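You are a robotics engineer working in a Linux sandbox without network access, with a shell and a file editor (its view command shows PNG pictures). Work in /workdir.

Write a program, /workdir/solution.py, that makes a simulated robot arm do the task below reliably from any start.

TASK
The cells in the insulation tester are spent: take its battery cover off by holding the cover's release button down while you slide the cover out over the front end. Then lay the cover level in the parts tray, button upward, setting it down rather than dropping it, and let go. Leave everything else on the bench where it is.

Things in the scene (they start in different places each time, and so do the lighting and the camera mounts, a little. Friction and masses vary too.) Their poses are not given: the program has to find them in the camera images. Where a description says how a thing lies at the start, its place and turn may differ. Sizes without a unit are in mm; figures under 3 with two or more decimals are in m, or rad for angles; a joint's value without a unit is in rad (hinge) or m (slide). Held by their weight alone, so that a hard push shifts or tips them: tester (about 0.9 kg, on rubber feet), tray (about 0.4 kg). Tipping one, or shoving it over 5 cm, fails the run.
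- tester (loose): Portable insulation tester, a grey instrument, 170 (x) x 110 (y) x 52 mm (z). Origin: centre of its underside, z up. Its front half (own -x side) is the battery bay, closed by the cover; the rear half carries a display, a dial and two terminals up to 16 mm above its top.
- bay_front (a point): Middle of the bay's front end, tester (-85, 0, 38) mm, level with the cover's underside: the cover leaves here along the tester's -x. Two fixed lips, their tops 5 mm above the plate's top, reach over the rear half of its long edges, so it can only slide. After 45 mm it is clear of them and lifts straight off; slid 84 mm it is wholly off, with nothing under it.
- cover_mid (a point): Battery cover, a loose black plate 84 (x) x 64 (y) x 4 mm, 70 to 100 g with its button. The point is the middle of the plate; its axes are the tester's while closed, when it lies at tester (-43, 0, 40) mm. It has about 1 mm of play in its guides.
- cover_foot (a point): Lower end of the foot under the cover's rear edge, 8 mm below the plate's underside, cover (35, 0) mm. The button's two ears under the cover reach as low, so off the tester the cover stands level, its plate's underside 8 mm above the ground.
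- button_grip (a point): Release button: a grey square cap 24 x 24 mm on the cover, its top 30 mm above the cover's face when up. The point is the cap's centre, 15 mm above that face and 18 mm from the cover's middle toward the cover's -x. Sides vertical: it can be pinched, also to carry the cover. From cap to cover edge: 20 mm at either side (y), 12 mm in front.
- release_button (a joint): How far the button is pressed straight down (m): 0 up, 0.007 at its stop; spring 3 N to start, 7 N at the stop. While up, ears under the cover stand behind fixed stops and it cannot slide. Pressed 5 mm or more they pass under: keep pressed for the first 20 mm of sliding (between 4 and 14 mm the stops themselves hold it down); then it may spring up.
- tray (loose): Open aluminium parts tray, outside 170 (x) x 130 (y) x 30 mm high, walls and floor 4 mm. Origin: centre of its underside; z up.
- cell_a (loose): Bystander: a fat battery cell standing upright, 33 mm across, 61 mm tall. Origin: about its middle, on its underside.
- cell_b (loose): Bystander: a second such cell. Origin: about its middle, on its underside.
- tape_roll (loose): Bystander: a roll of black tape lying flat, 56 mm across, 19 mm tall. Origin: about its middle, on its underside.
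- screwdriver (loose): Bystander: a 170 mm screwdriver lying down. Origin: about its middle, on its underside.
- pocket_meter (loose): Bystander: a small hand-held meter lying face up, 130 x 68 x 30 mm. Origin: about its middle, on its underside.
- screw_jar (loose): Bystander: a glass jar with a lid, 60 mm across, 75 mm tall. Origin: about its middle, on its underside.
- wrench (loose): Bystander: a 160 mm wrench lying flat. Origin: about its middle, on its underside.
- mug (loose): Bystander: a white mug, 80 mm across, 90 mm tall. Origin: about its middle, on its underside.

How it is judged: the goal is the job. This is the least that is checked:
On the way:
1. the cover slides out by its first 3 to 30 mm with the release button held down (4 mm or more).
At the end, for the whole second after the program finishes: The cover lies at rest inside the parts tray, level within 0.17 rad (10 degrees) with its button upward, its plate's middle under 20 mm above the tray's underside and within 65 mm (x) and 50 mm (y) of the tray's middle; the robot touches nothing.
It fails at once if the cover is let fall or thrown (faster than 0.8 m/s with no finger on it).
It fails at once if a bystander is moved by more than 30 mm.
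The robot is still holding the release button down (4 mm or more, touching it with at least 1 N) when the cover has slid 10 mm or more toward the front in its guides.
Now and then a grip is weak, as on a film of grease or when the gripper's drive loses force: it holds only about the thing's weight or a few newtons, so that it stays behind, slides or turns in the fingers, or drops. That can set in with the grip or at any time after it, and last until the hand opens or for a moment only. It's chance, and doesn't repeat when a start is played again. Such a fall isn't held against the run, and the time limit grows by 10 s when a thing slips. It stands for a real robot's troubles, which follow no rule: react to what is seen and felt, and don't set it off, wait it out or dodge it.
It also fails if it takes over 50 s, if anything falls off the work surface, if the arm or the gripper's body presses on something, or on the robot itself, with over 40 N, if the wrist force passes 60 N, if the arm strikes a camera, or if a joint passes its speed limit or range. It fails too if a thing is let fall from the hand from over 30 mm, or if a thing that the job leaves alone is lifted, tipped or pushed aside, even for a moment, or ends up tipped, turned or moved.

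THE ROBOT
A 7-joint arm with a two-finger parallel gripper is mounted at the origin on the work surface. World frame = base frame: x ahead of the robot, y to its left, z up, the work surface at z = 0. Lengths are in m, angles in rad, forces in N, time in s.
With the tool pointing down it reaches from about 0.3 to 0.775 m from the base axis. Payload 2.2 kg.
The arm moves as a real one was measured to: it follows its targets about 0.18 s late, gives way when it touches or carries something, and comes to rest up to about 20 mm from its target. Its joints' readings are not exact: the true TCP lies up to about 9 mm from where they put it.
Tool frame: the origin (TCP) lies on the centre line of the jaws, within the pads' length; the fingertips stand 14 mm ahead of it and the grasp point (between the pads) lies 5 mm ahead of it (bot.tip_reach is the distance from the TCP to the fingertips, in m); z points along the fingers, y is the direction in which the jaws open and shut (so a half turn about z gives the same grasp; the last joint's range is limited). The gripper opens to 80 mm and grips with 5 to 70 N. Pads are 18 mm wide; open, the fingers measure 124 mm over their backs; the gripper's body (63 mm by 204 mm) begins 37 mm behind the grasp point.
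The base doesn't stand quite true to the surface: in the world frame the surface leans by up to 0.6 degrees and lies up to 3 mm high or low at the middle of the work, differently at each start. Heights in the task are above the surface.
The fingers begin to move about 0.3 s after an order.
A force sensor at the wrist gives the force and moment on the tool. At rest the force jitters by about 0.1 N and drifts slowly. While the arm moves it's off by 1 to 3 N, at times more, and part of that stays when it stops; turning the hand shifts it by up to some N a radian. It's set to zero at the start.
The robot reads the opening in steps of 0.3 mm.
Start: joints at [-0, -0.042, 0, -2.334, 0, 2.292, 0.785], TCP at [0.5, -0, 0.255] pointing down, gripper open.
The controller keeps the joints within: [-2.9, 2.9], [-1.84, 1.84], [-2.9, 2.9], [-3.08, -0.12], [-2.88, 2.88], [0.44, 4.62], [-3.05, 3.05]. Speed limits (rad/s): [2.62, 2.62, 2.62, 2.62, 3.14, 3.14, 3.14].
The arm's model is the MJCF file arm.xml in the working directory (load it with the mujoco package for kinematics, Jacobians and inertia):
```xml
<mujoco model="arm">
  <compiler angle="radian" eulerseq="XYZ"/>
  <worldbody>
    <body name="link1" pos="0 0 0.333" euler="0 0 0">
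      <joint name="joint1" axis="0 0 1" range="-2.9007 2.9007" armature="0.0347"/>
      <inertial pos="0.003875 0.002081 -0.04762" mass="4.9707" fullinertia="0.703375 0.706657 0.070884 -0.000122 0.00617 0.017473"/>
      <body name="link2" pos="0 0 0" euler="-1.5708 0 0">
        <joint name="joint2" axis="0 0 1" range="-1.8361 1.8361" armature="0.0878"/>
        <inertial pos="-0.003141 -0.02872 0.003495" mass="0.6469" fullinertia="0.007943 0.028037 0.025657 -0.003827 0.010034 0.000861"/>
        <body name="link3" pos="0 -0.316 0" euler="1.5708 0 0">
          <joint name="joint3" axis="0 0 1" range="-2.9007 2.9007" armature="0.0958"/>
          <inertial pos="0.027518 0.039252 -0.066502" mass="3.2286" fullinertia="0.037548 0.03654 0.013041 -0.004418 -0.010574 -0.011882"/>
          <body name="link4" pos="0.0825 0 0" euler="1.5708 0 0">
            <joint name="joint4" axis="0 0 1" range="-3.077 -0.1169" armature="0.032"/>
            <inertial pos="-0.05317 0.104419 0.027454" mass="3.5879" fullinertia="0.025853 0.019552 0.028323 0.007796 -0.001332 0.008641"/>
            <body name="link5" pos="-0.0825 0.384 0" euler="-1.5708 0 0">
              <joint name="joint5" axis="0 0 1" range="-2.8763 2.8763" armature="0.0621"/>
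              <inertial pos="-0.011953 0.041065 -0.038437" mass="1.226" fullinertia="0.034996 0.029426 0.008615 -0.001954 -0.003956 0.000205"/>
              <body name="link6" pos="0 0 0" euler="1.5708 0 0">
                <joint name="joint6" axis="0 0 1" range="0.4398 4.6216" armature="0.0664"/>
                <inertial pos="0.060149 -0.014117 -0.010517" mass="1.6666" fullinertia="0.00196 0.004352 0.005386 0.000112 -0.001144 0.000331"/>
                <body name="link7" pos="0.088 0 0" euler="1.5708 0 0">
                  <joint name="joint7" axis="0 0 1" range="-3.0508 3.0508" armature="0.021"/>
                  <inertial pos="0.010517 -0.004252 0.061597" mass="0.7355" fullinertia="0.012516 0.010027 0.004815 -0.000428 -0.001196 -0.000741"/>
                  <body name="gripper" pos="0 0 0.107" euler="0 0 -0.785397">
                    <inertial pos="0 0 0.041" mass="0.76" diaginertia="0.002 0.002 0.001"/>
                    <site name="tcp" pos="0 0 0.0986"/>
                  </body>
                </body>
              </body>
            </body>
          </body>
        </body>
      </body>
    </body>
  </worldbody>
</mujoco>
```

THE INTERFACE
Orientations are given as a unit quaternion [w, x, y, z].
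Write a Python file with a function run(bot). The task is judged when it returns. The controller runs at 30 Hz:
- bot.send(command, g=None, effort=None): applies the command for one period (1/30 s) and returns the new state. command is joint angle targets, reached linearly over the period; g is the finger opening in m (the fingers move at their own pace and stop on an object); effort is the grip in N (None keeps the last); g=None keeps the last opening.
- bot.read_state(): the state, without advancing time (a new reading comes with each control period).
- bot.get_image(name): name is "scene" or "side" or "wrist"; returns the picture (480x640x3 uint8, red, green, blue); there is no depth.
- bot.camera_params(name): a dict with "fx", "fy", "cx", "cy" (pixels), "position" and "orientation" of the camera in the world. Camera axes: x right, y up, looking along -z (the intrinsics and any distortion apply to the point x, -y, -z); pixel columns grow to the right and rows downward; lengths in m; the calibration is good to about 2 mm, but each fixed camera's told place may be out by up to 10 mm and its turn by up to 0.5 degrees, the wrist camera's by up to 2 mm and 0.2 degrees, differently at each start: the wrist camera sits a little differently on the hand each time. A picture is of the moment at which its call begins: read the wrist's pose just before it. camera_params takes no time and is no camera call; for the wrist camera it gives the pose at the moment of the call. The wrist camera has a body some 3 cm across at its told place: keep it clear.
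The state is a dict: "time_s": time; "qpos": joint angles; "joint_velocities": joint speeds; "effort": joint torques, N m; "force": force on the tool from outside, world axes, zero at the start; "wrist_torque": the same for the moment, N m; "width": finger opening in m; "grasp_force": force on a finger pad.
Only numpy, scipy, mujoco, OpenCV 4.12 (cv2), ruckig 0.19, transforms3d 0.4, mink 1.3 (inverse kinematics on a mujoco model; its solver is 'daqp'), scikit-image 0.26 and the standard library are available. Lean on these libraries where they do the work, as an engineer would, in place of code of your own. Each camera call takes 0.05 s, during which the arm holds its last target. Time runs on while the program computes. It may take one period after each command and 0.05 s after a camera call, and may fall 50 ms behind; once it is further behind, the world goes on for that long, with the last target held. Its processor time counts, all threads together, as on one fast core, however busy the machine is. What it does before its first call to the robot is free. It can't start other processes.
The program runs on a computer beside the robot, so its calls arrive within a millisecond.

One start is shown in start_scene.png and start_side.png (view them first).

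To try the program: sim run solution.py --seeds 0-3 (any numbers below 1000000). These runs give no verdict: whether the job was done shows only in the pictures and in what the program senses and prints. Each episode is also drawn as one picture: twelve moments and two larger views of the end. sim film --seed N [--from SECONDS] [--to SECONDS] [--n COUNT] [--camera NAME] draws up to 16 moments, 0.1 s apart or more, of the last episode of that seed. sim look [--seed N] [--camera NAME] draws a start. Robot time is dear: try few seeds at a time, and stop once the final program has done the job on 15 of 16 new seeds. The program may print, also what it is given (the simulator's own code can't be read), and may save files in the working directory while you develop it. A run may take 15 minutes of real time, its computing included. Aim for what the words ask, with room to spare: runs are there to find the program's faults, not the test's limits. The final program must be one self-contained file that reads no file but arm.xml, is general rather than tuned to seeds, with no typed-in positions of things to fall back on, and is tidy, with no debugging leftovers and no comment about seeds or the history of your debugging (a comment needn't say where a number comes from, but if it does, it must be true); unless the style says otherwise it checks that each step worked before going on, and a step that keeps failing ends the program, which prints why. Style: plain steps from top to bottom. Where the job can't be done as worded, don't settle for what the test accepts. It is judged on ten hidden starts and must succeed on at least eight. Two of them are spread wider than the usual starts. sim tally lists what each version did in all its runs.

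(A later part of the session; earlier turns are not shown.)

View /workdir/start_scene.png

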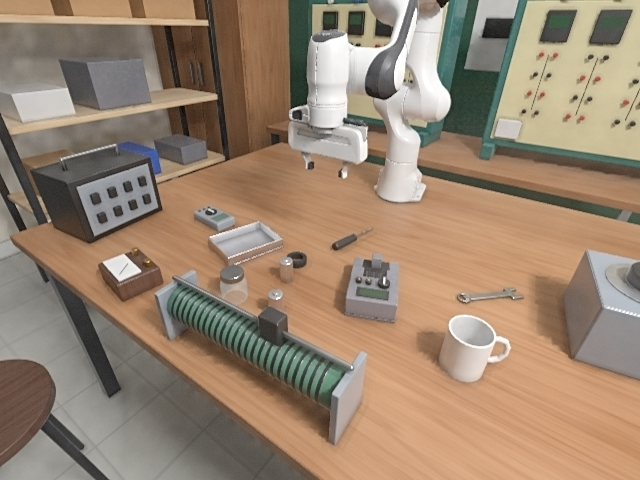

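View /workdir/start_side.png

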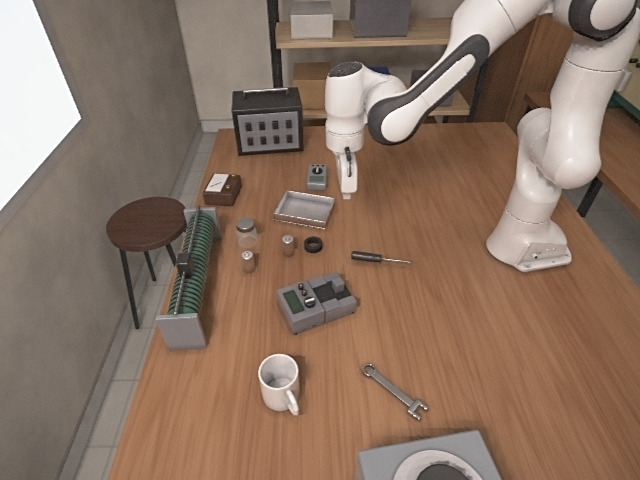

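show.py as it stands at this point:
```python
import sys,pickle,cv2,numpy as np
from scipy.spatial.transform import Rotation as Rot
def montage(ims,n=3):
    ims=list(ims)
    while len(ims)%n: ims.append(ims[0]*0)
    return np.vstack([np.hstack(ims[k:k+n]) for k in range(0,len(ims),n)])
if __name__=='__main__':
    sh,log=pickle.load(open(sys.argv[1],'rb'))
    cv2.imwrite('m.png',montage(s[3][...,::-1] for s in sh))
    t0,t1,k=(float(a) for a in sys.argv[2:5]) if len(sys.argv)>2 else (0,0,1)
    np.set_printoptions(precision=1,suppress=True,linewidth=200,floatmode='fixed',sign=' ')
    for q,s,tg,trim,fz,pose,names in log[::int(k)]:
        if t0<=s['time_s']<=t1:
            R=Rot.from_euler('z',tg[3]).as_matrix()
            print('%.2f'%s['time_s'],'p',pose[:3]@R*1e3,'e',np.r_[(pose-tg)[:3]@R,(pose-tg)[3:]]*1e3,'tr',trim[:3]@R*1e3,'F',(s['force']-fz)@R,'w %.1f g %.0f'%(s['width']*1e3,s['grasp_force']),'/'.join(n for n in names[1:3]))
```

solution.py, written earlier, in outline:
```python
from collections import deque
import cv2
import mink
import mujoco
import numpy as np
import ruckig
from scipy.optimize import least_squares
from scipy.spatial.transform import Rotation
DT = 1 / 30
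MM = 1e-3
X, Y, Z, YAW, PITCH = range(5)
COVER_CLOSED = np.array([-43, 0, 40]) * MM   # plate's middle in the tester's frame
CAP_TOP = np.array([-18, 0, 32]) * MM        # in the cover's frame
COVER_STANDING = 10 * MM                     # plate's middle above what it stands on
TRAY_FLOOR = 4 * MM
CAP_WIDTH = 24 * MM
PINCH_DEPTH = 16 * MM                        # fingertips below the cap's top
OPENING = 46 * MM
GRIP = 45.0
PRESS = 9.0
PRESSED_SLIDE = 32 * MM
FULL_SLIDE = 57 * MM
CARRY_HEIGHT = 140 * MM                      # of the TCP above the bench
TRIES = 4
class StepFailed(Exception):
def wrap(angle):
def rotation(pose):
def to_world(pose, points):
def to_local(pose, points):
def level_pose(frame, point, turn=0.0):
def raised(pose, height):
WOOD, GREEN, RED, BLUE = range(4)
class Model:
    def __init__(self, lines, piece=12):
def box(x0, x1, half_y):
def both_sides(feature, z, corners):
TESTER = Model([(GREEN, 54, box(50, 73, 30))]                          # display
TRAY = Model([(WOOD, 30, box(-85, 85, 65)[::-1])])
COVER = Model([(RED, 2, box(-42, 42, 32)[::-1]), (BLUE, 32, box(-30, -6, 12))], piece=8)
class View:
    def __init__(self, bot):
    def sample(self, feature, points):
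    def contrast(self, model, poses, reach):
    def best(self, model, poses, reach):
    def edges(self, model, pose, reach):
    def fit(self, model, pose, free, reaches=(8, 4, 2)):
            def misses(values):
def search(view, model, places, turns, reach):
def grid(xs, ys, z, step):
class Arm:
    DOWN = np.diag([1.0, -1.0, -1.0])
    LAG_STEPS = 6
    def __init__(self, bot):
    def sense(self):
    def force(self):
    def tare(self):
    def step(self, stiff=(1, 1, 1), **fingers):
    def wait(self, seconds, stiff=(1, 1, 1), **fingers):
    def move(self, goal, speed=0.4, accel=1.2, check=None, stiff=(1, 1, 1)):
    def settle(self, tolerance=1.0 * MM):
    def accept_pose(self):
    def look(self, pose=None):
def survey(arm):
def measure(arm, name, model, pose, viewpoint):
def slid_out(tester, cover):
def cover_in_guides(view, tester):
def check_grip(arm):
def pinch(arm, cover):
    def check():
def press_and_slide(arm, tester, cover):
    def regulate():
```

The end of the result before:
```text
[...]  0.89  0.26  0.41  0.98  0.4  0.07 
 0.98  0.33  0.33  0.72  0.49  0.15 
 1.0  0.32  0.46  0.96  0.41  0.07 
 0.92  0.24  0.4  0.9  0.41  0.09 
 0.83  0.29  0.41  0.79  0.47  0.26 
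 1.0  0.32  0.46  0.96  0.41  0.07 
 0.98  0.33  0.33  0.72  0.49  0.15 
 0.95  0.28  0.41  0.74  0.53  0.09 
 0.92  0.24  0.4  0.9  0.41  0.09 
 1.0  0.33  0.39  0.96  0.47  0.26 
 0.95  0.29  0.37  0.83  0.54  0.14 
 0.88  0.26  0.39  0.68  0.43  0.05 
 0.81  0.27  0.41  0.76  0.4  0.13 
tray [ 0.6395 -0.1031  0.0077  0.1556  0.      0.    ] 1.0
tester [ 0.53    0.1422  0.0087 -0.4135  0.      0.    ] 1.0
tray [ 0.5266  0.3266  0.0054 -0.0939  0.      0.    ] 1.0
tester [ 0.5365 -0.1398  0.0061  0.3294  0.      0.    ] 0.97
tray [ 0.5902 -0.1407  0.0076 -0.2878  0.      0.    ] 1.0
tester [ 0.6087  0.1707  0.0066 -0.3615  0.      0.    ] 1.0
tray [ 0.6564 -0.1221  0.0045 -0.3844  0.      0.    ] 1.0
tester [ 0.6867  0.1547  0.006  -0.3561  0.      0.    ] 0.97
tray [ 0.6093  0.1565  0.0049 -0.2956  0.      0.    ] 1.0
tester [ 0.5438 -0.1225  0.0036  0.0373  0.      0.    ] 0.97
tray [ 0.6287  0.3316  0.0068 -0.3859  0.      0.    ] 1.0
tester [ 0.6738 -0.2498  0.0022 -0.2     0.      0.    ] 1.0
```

```bash
cd /workdir; grep -v '#DBG' src.py > solution.py; python -c "import solution" && grep -n -i -e dbg -e verbose -e seed -e 'print(' solution.py; awk 'length>115' solution.py; wc -l solution.py; sim run solution.py --seeds 100-103
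```

```text
647:            print(f"{arm.state['time_s']:.1f} s: {failure}; letting go to look again")
667:        print("Done: the cover lies level in the tray.")
669:        print(f"Stopped: {failure}.")
669 solution.py
seed 100: ran (25.93 s, 1.97 s of it while the program computed)
  peaks (forces smoothed over 0.04 s; joint_speed as a share of its limit): {'wrist_N': 12.87, 'joint_speed': 0.59}
  printed:
    Done: the cover lies level in the tray.
seed 101: ran (24.87 s, 1.97 s of it while the program computed)
  peaks (forces smoothed over 0.04 s; joint_speed as a share of its limit): {'wrist_N': 11.7, 'joint_speed': 0.42}
  printed:
    Done: the cover lies level in the tray.
seed 102: ran (25.55 s, 1.95 s of it while the program computed)
  peaks (forces smoothed over 0.04 s; joint_speed as a share of its limit): {'wrist_N': 11.66, 'joint_speed': 0.45}
  printed:
    Done: the cover lies level in the tray.
seed 103: ran (24.67 s, 1.9 s of it while the program computed)
  peaks (forces smoothed over 0.04 s; joint_speed as a share of its limit): {'wrist_N': 11.26, 'joint_speed': 0.48}
  printed:
    Done: the cover lies level in the tray.
seed 100 drawn, picture: /workdir/pics/film_30_100.png
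seed 101 drawn, picture: /workdir/pics/film_30_101.png
seed 102 drawn, picture: /workdir/pics/film_30_102.png
seed 103 drawn, picture: /workdir/pics/film_30_103.png
4 run
```

```bash
cd /workdir; sim run solution.py --seeds 104-109
```

View /workdir/pics/film_30_100.png

```text
seed 104: ran (24.67 s, 1.74 s of it while the program computed)
  peaks (forces smoothed over 0.04 s; joint_speed as a share of its limit): {'wrist_N': 12.29, 'joint_speed': 0.44}
  printed:
    Done: the cover lies level in the tray.
seed 105: ran (25.21 s, 1.91 s of it while the program computed)
  peaks (forces smoothed over 0.04 s; joint_speed as a share of its limit): {'wrist_N': 12.48, 'joint_speed': 0.36}
  printed:
    Done: the cover lies level in the tray.
seed 106: ran (24.74 s, 1.84 s of it while the program computed)
  peaks (forces smoothed over 0.04 s; joint_speed as a share of its limit): {'wrist_N': 12.19, 'joint_speed': 0.4}
  printed:
    Done: the cover lies level in the tray.
seed 107: ran (26.46 s, 1.99 s of it while the program computed)
  peaks (forces smoothed over 0.04 s; joint_speed as a share of its limit): {'wrist_N': 12.96, 'joint_speed': 0.54}
  printed:
    Done: the cover lies level in the tray.
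seed 108: ran (27.12 s, 1.89 s of it while the program computed)
  peaks (forces smoothed over 0.04 s; joint_speed as a share of its limit): {'wrist_N': 11.99, 'joint_speed': 0.5}
  printed:
    Done: the cover lies level in the tray.
seed 109: ran (26.07 s, 1.91 s of it while the program computed)
  peaks (forces smoothed over 0.04 s; joint_speed as a share of its limit): {'wrist_N': 13.14, 'joint_speed': 0.39}
  printed:
    Done: the cover lies level in the tray.
seed 104 drawn, picture: /workdir/pics/film_36_104.png
seed 105 drawn, picture: /workdir/pics/film_36_105.png
seed 106 drawn, picture: /workdir/pics/film_36_106.png
seed 107 drawn, picture: /workdir/pics/film_36_107.png
seed 108 drawn, picture: /workdir/pics/film_36_108.png
seed 109 drawn, picture: /workdir/pics/film_36_109.png
6 run
```

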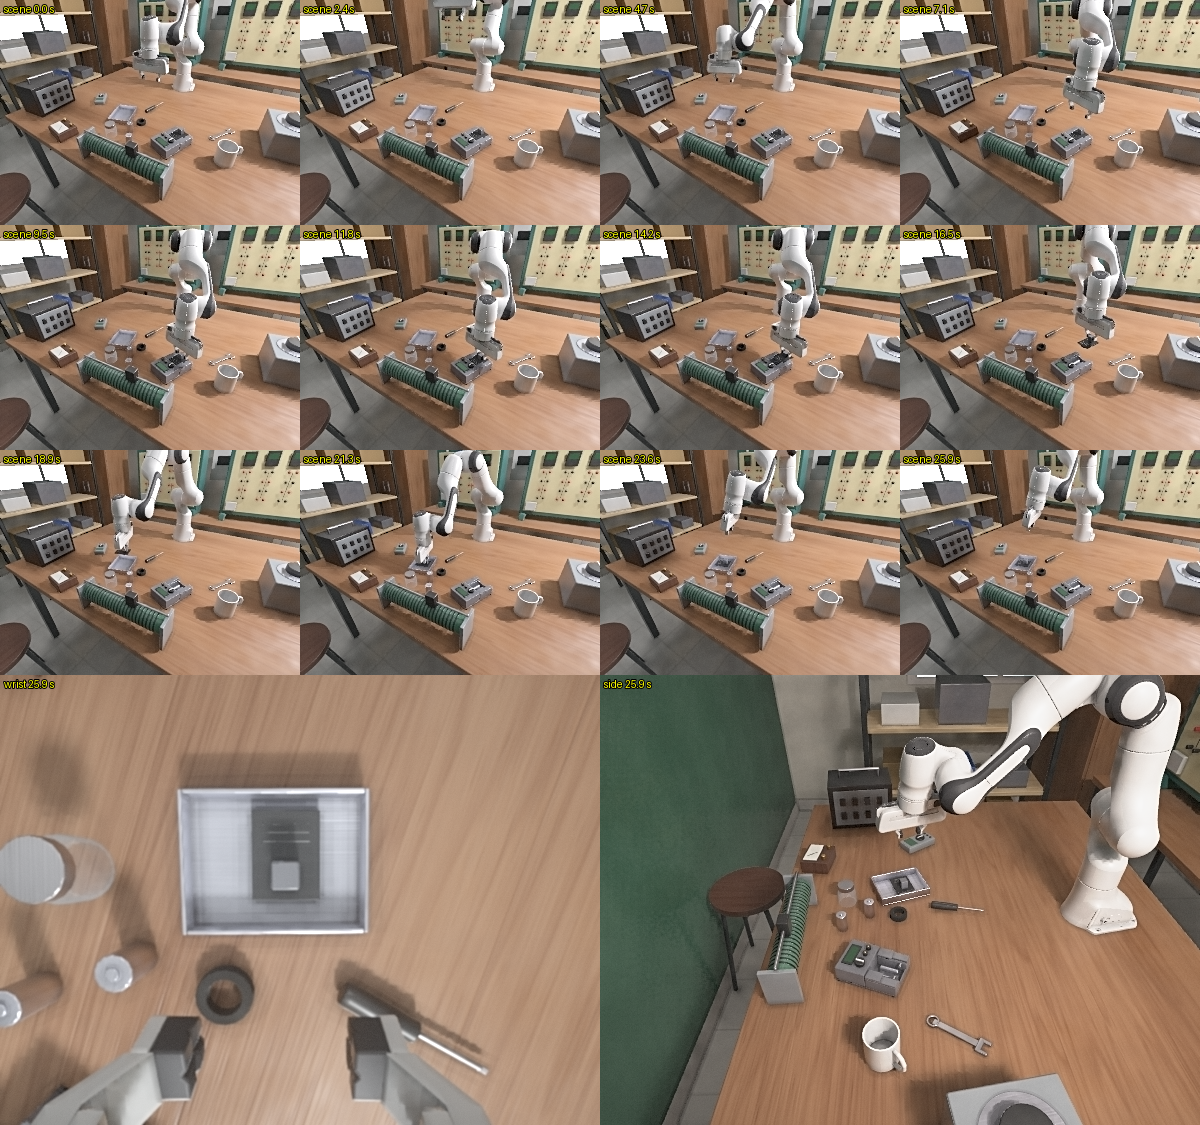

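```bash
cd /workdir; sim run solution.py --seeds 110-115; python - <<'E'
import cv2,glob,numpy as np
from show import montage
ends=[];diffs=[]
for s in range(100,116):
    im=cv2.imread(sorted(glob.glob(f'pics/film_*_{s}.png'))[-1])
    w=cv2.resize(im[675:1125,:600],(400,300)); cv2.putText(w,str(s),(5,290),0,.7,(0,255,255),2); ends.append(w)
    a=im[70:200,50:280]; b=im[520:650,950:1180]
    d=np.clip(cv2.absdiff(a,b).astype(int)*3,0,255).astype('u1')
    diffs.append(cv2.resize(np.hstack([b,d]),None,fx=2,fy=2))
cv2.imwrite('m.png',montage(ends,4)); cv2.imwrite('m2.png',montage(diffs,2))
E
sim tally
```

View /workdir/m.png

View /workdir/m2.png

```text
seed 110: ran (24.97 s, 1.87 s of it while the program computed)
  peaks (forces smoothed over 0.04 s; joint_speed as a share of its limit): {'wrist_N': 11.84, 'joint_speed': 0.44}
  printed:
    Done: the cover lies level in the tray.
seed 111: ran (24.77 s, 1.93 s of it while the program computed)
  peaks (forces smoothed over 0.04 s; joint_speed as a share of its limit): {'wrist_N': 11.49, 'joint_speed': 0.44}
  printed:
    Done: the cover lies level in the tray.
seed 112: ran (25.46 s, 1.82 s of it while the program computed)
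  peaks (forces smoothed over 0.04 s; joint_speed as a share of its limit): {'wrist_N': 12.11, 'joint_speed': 0.44}
  printed:
    Done: the cover lies level in the tray.
seed 113: ran (24.6 s, 2.0 s of it while the program computed)
  peaks (forces smoothed over 0.04 s; joint_speed as a share of its limit): {'wrist_N': 11.65, 'joint_speed': 0.44}
  printed:
    Done: the cover lies level in the tray.
seed 114: ran (25.9 s, 2.1 s of it while the program computed)
  peaks (forces smoothed over 0.04 s; joint_speed as a share of its limit): {'wrist_N': 11.98, 'joint_speed': 0.41}
  printed:
    Done: the cover lies level in the tray.
seed 115: ran (24.49 s, 1.93 s of it while the program computed)
  peaks (forces smoothed over 0.04 s; joint_speed as a share of its limit): {'wrist_N': 11.79, 'joint_speed': 0.54}
  printed:
    Done: the cover lies level in the tray.
seed 110 drawn, picture: /workdir/pics/film_42_110.png
seed 111 drawn, picture: /workdir/pics/film_42_111.png
seed 112 drawn, picture: /workdir/pics/film_42_112.png
seed 113 drawn, picture: /workdir/pics/film_42_113.png
seed 114 drawn, picture: /workdir/pics/film_42_114.png
seed 115 drawn, picture: /workdir/pics/film_42_115.png
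6 run
version 1, ex1.py: 2 runs, on seeds 0-1; peak wrist force 2 N, highest fall 0 mm, largest shift of a thing to be left alone 0 mm
version 2, dev.py: 2 runs, on seeds 0-1; peak wrist force 15 N, highest fall 0 mm, largest shift of a thing to be left alone 0 mm
version 3, dev.py: 4 runs, on seeds 2-5; peak wrist force 12 N, highest fall 0 mm, largest shift of a thing to be left alone 0 mm
version 4, dev.py: 6 runs, on seeds 6-11; peak wrist force 13 N, highest fall 0 mm, largest shift of a thing to be left alone 0 mm
version 5, devA.py: 2 runs, on seeds 12-13; peak wrist force 12 N, highest fall 1 mm, largest shift of a thing to be left alone 10 mm
version 6, devB.py: 2 runs, on seeds 14-15; peak wrist force 12 N, highest fall 65 mm, largest shift of a thing to be left alone 0 mm
version 7, devA.py: 2 runs, on seeds 12-13; peak wrist force 12 N, highest fall 4 mm, largest shift of a thing to be left alone 11 mm
version 8, devB.py: 2 runs, on seeds 15-16; peak wrist force 13 N, highest fall 60 mm, largest shift of a thing to be left alone 1 mm
version 9, devC.py: 1 runs, on seeds 17; peak wrist force 12 N, highest fall 0 mm, largest shift of a thing to be left alone 0 mm
version 10, devD.py: 2 runs, on seeds 18-19; peak wrist force 12 N, highest fall 0 mm, largest shift of a thing to be left alone 0 mm
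version 11, devE.py: 1 runs, on seeds 20; peak wrist force 12 N, highest fall 0 mm, largest shift of a thing to be left alone 0 mm
version 12, solution.py as it stands: 16 runs, on seeds 100-115; peak wrist force 13 N, highest fall 0 mm, largest shift of a thing to be left alone 0 mm
```

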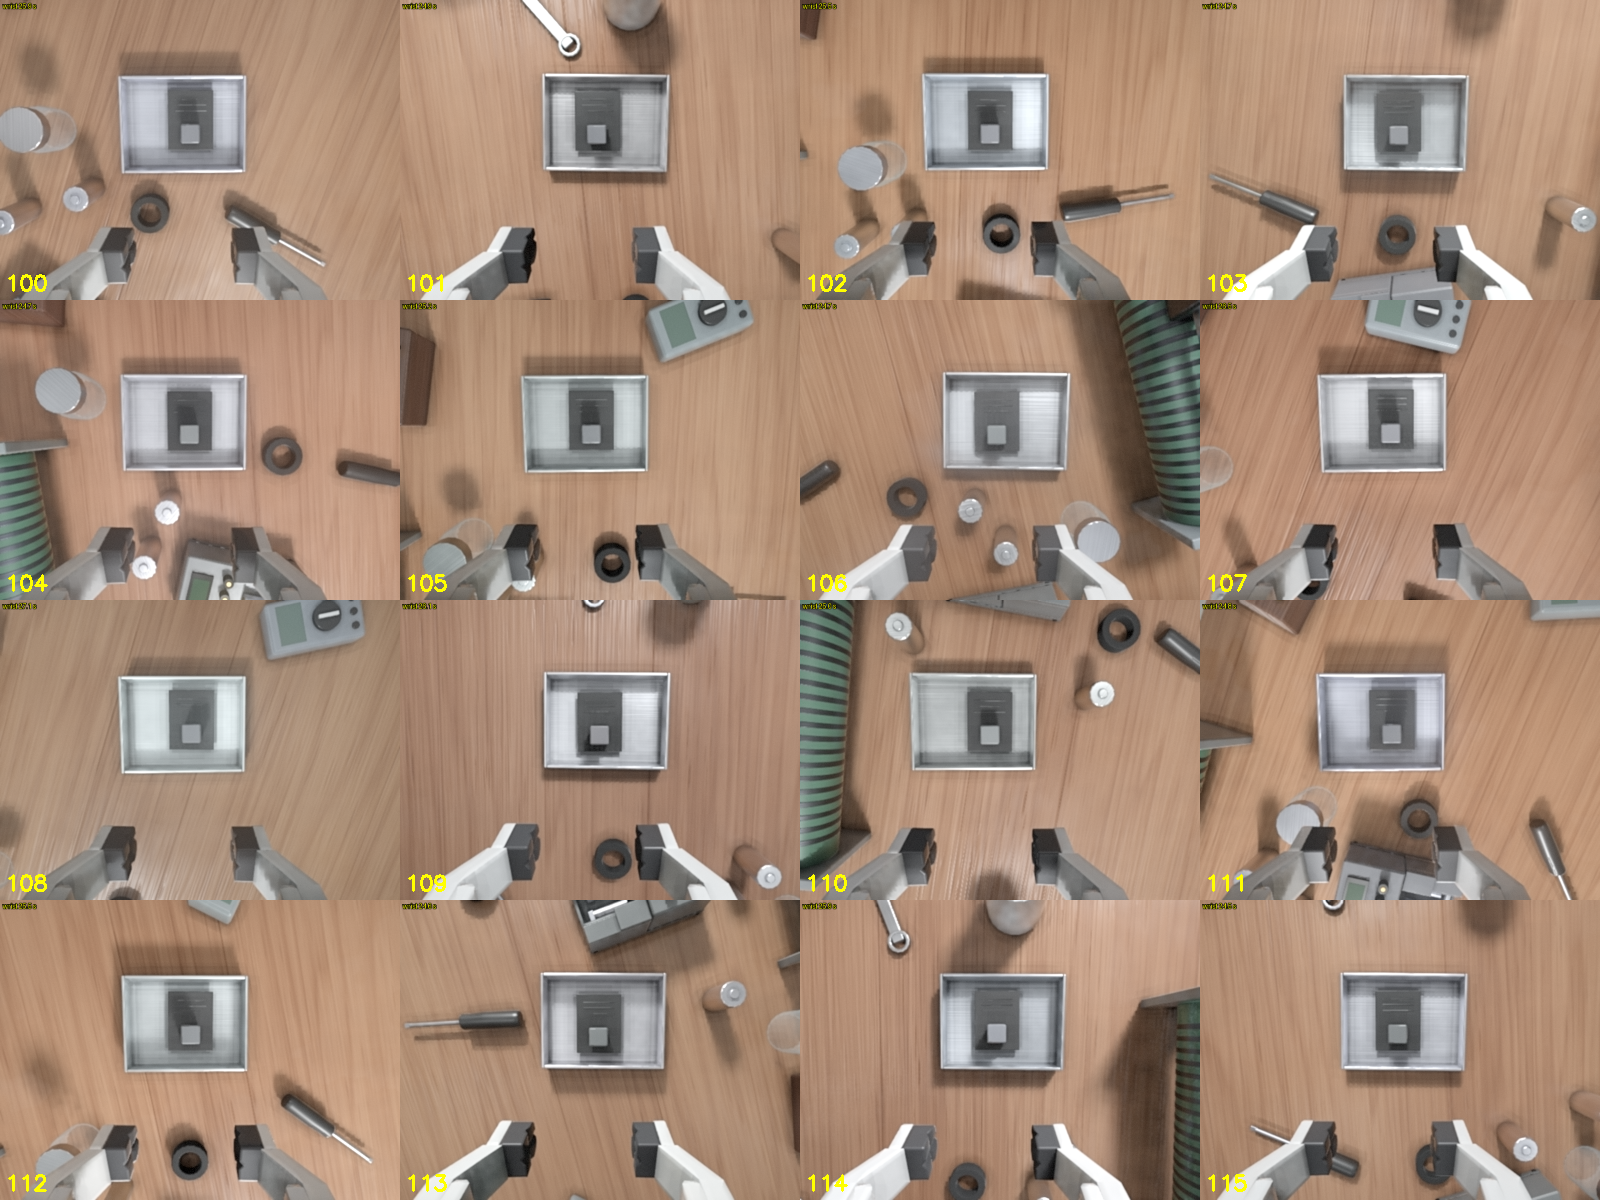

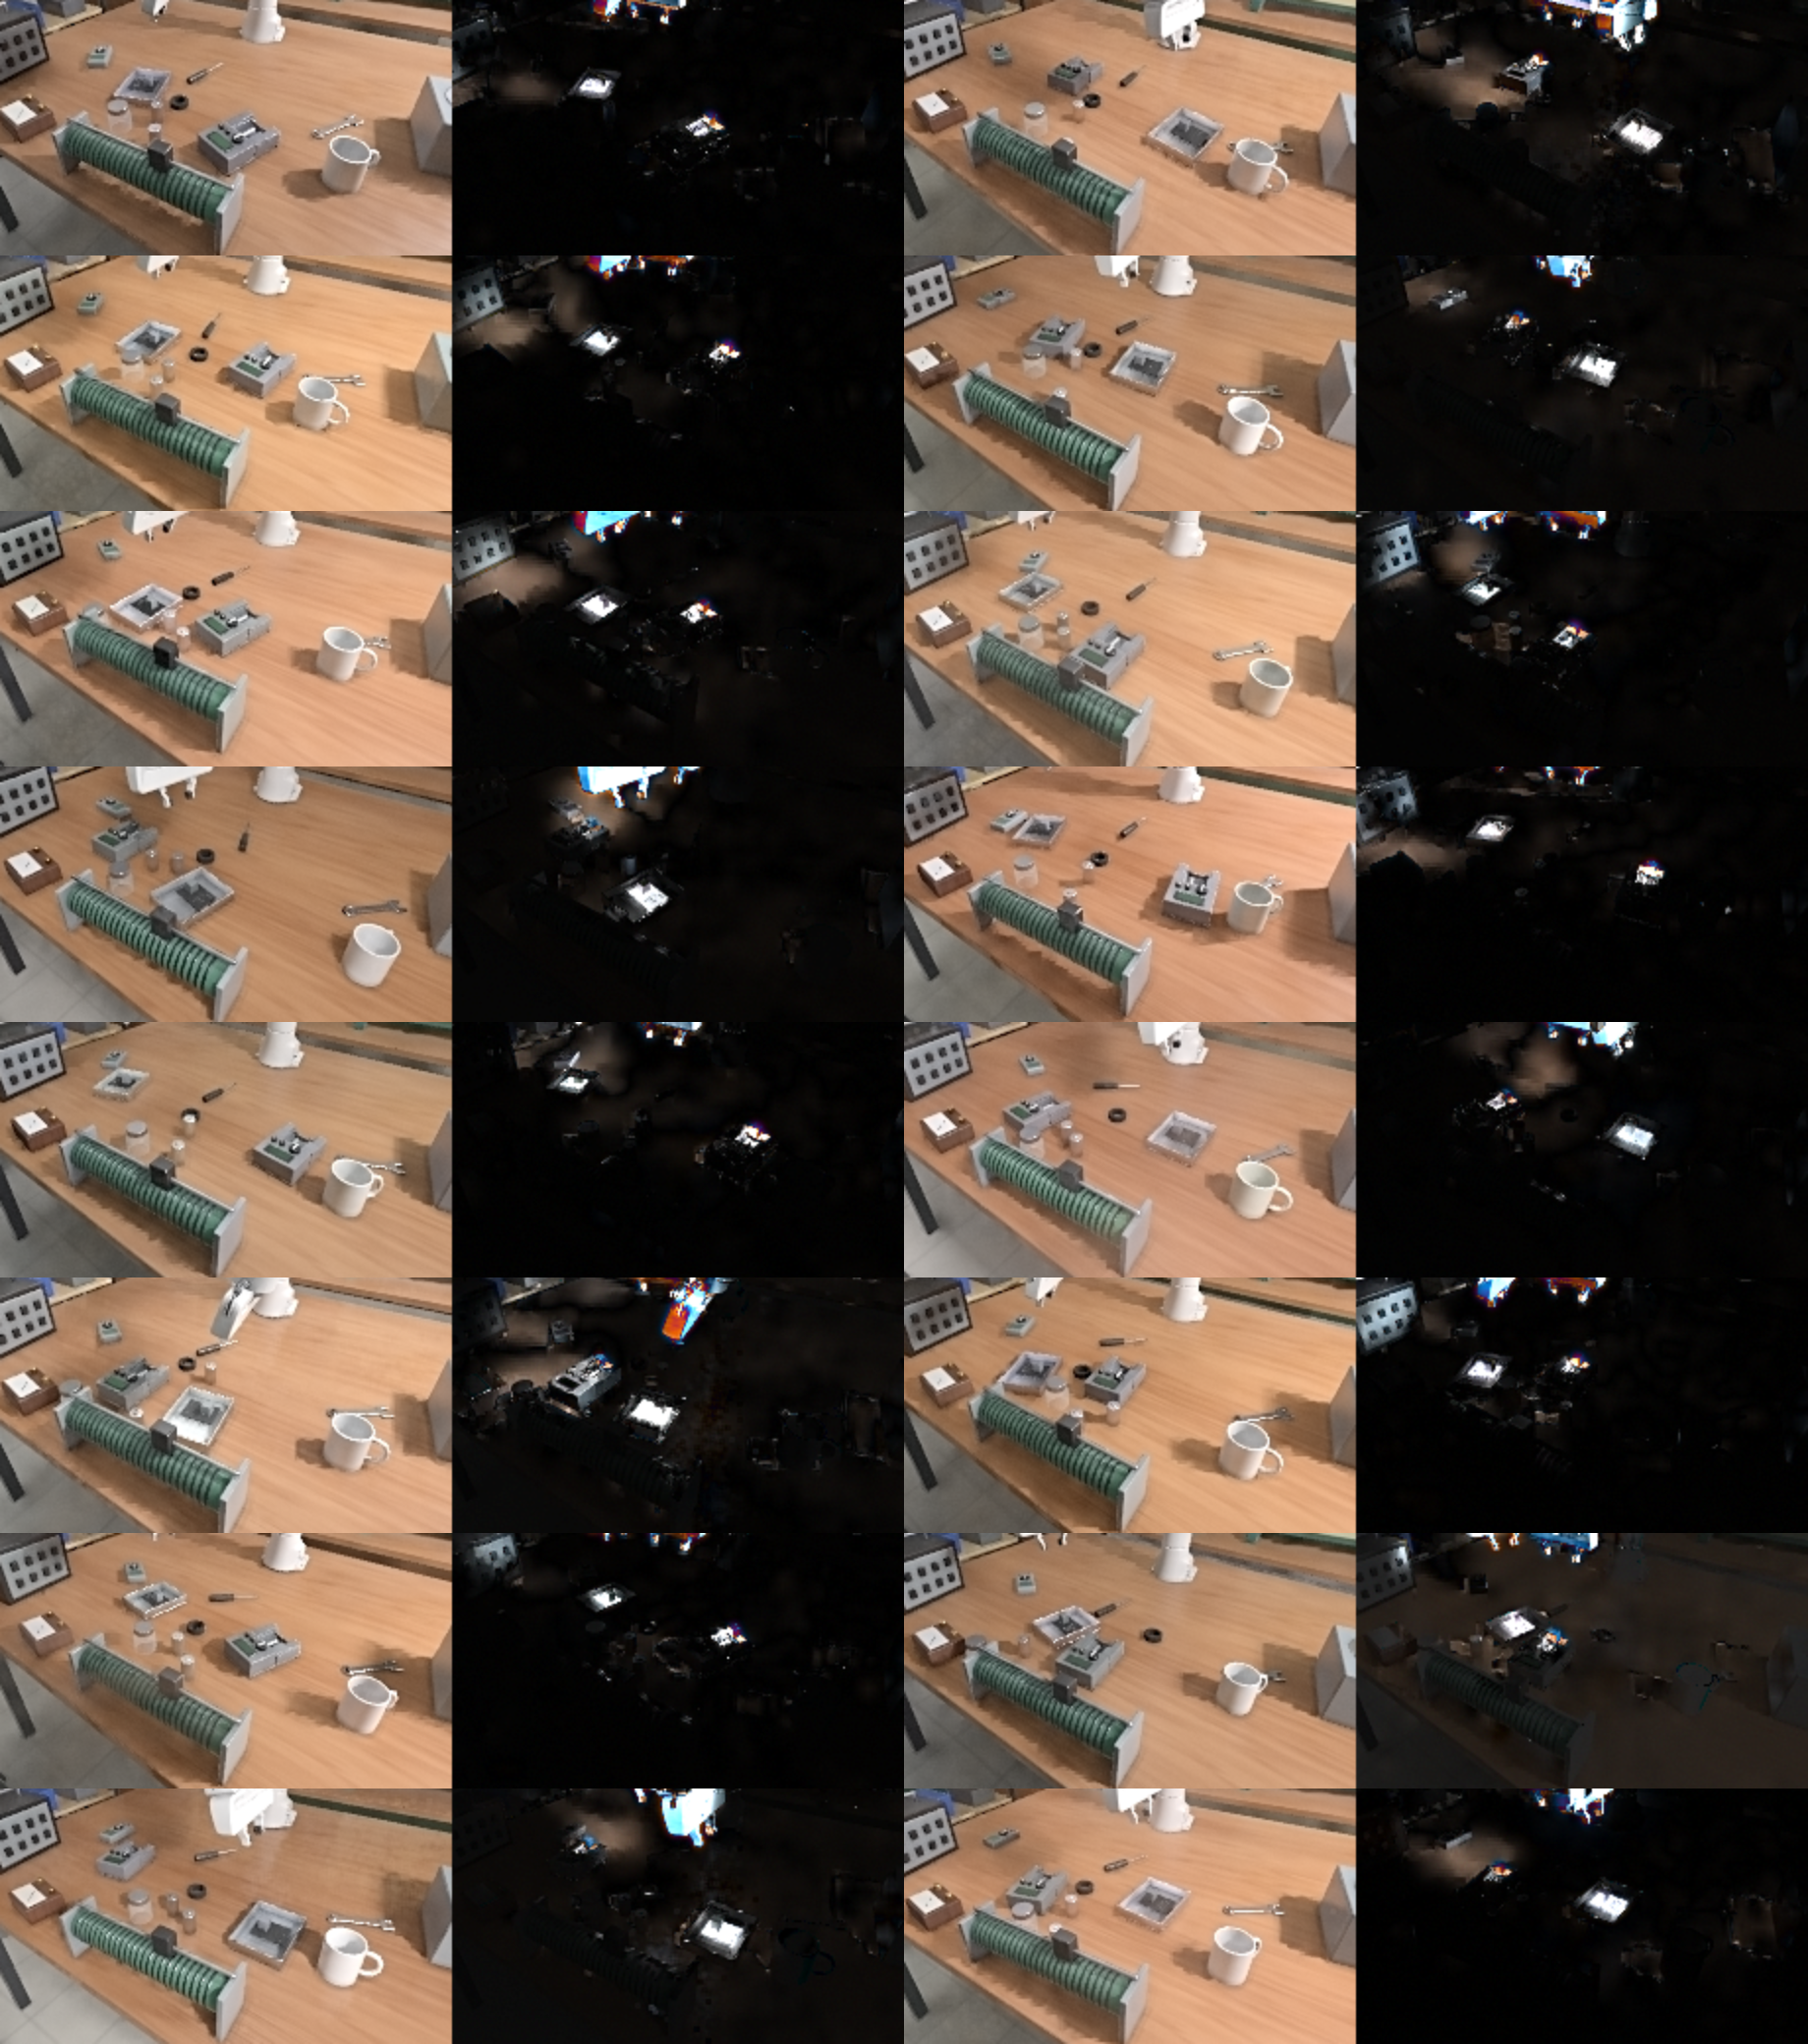

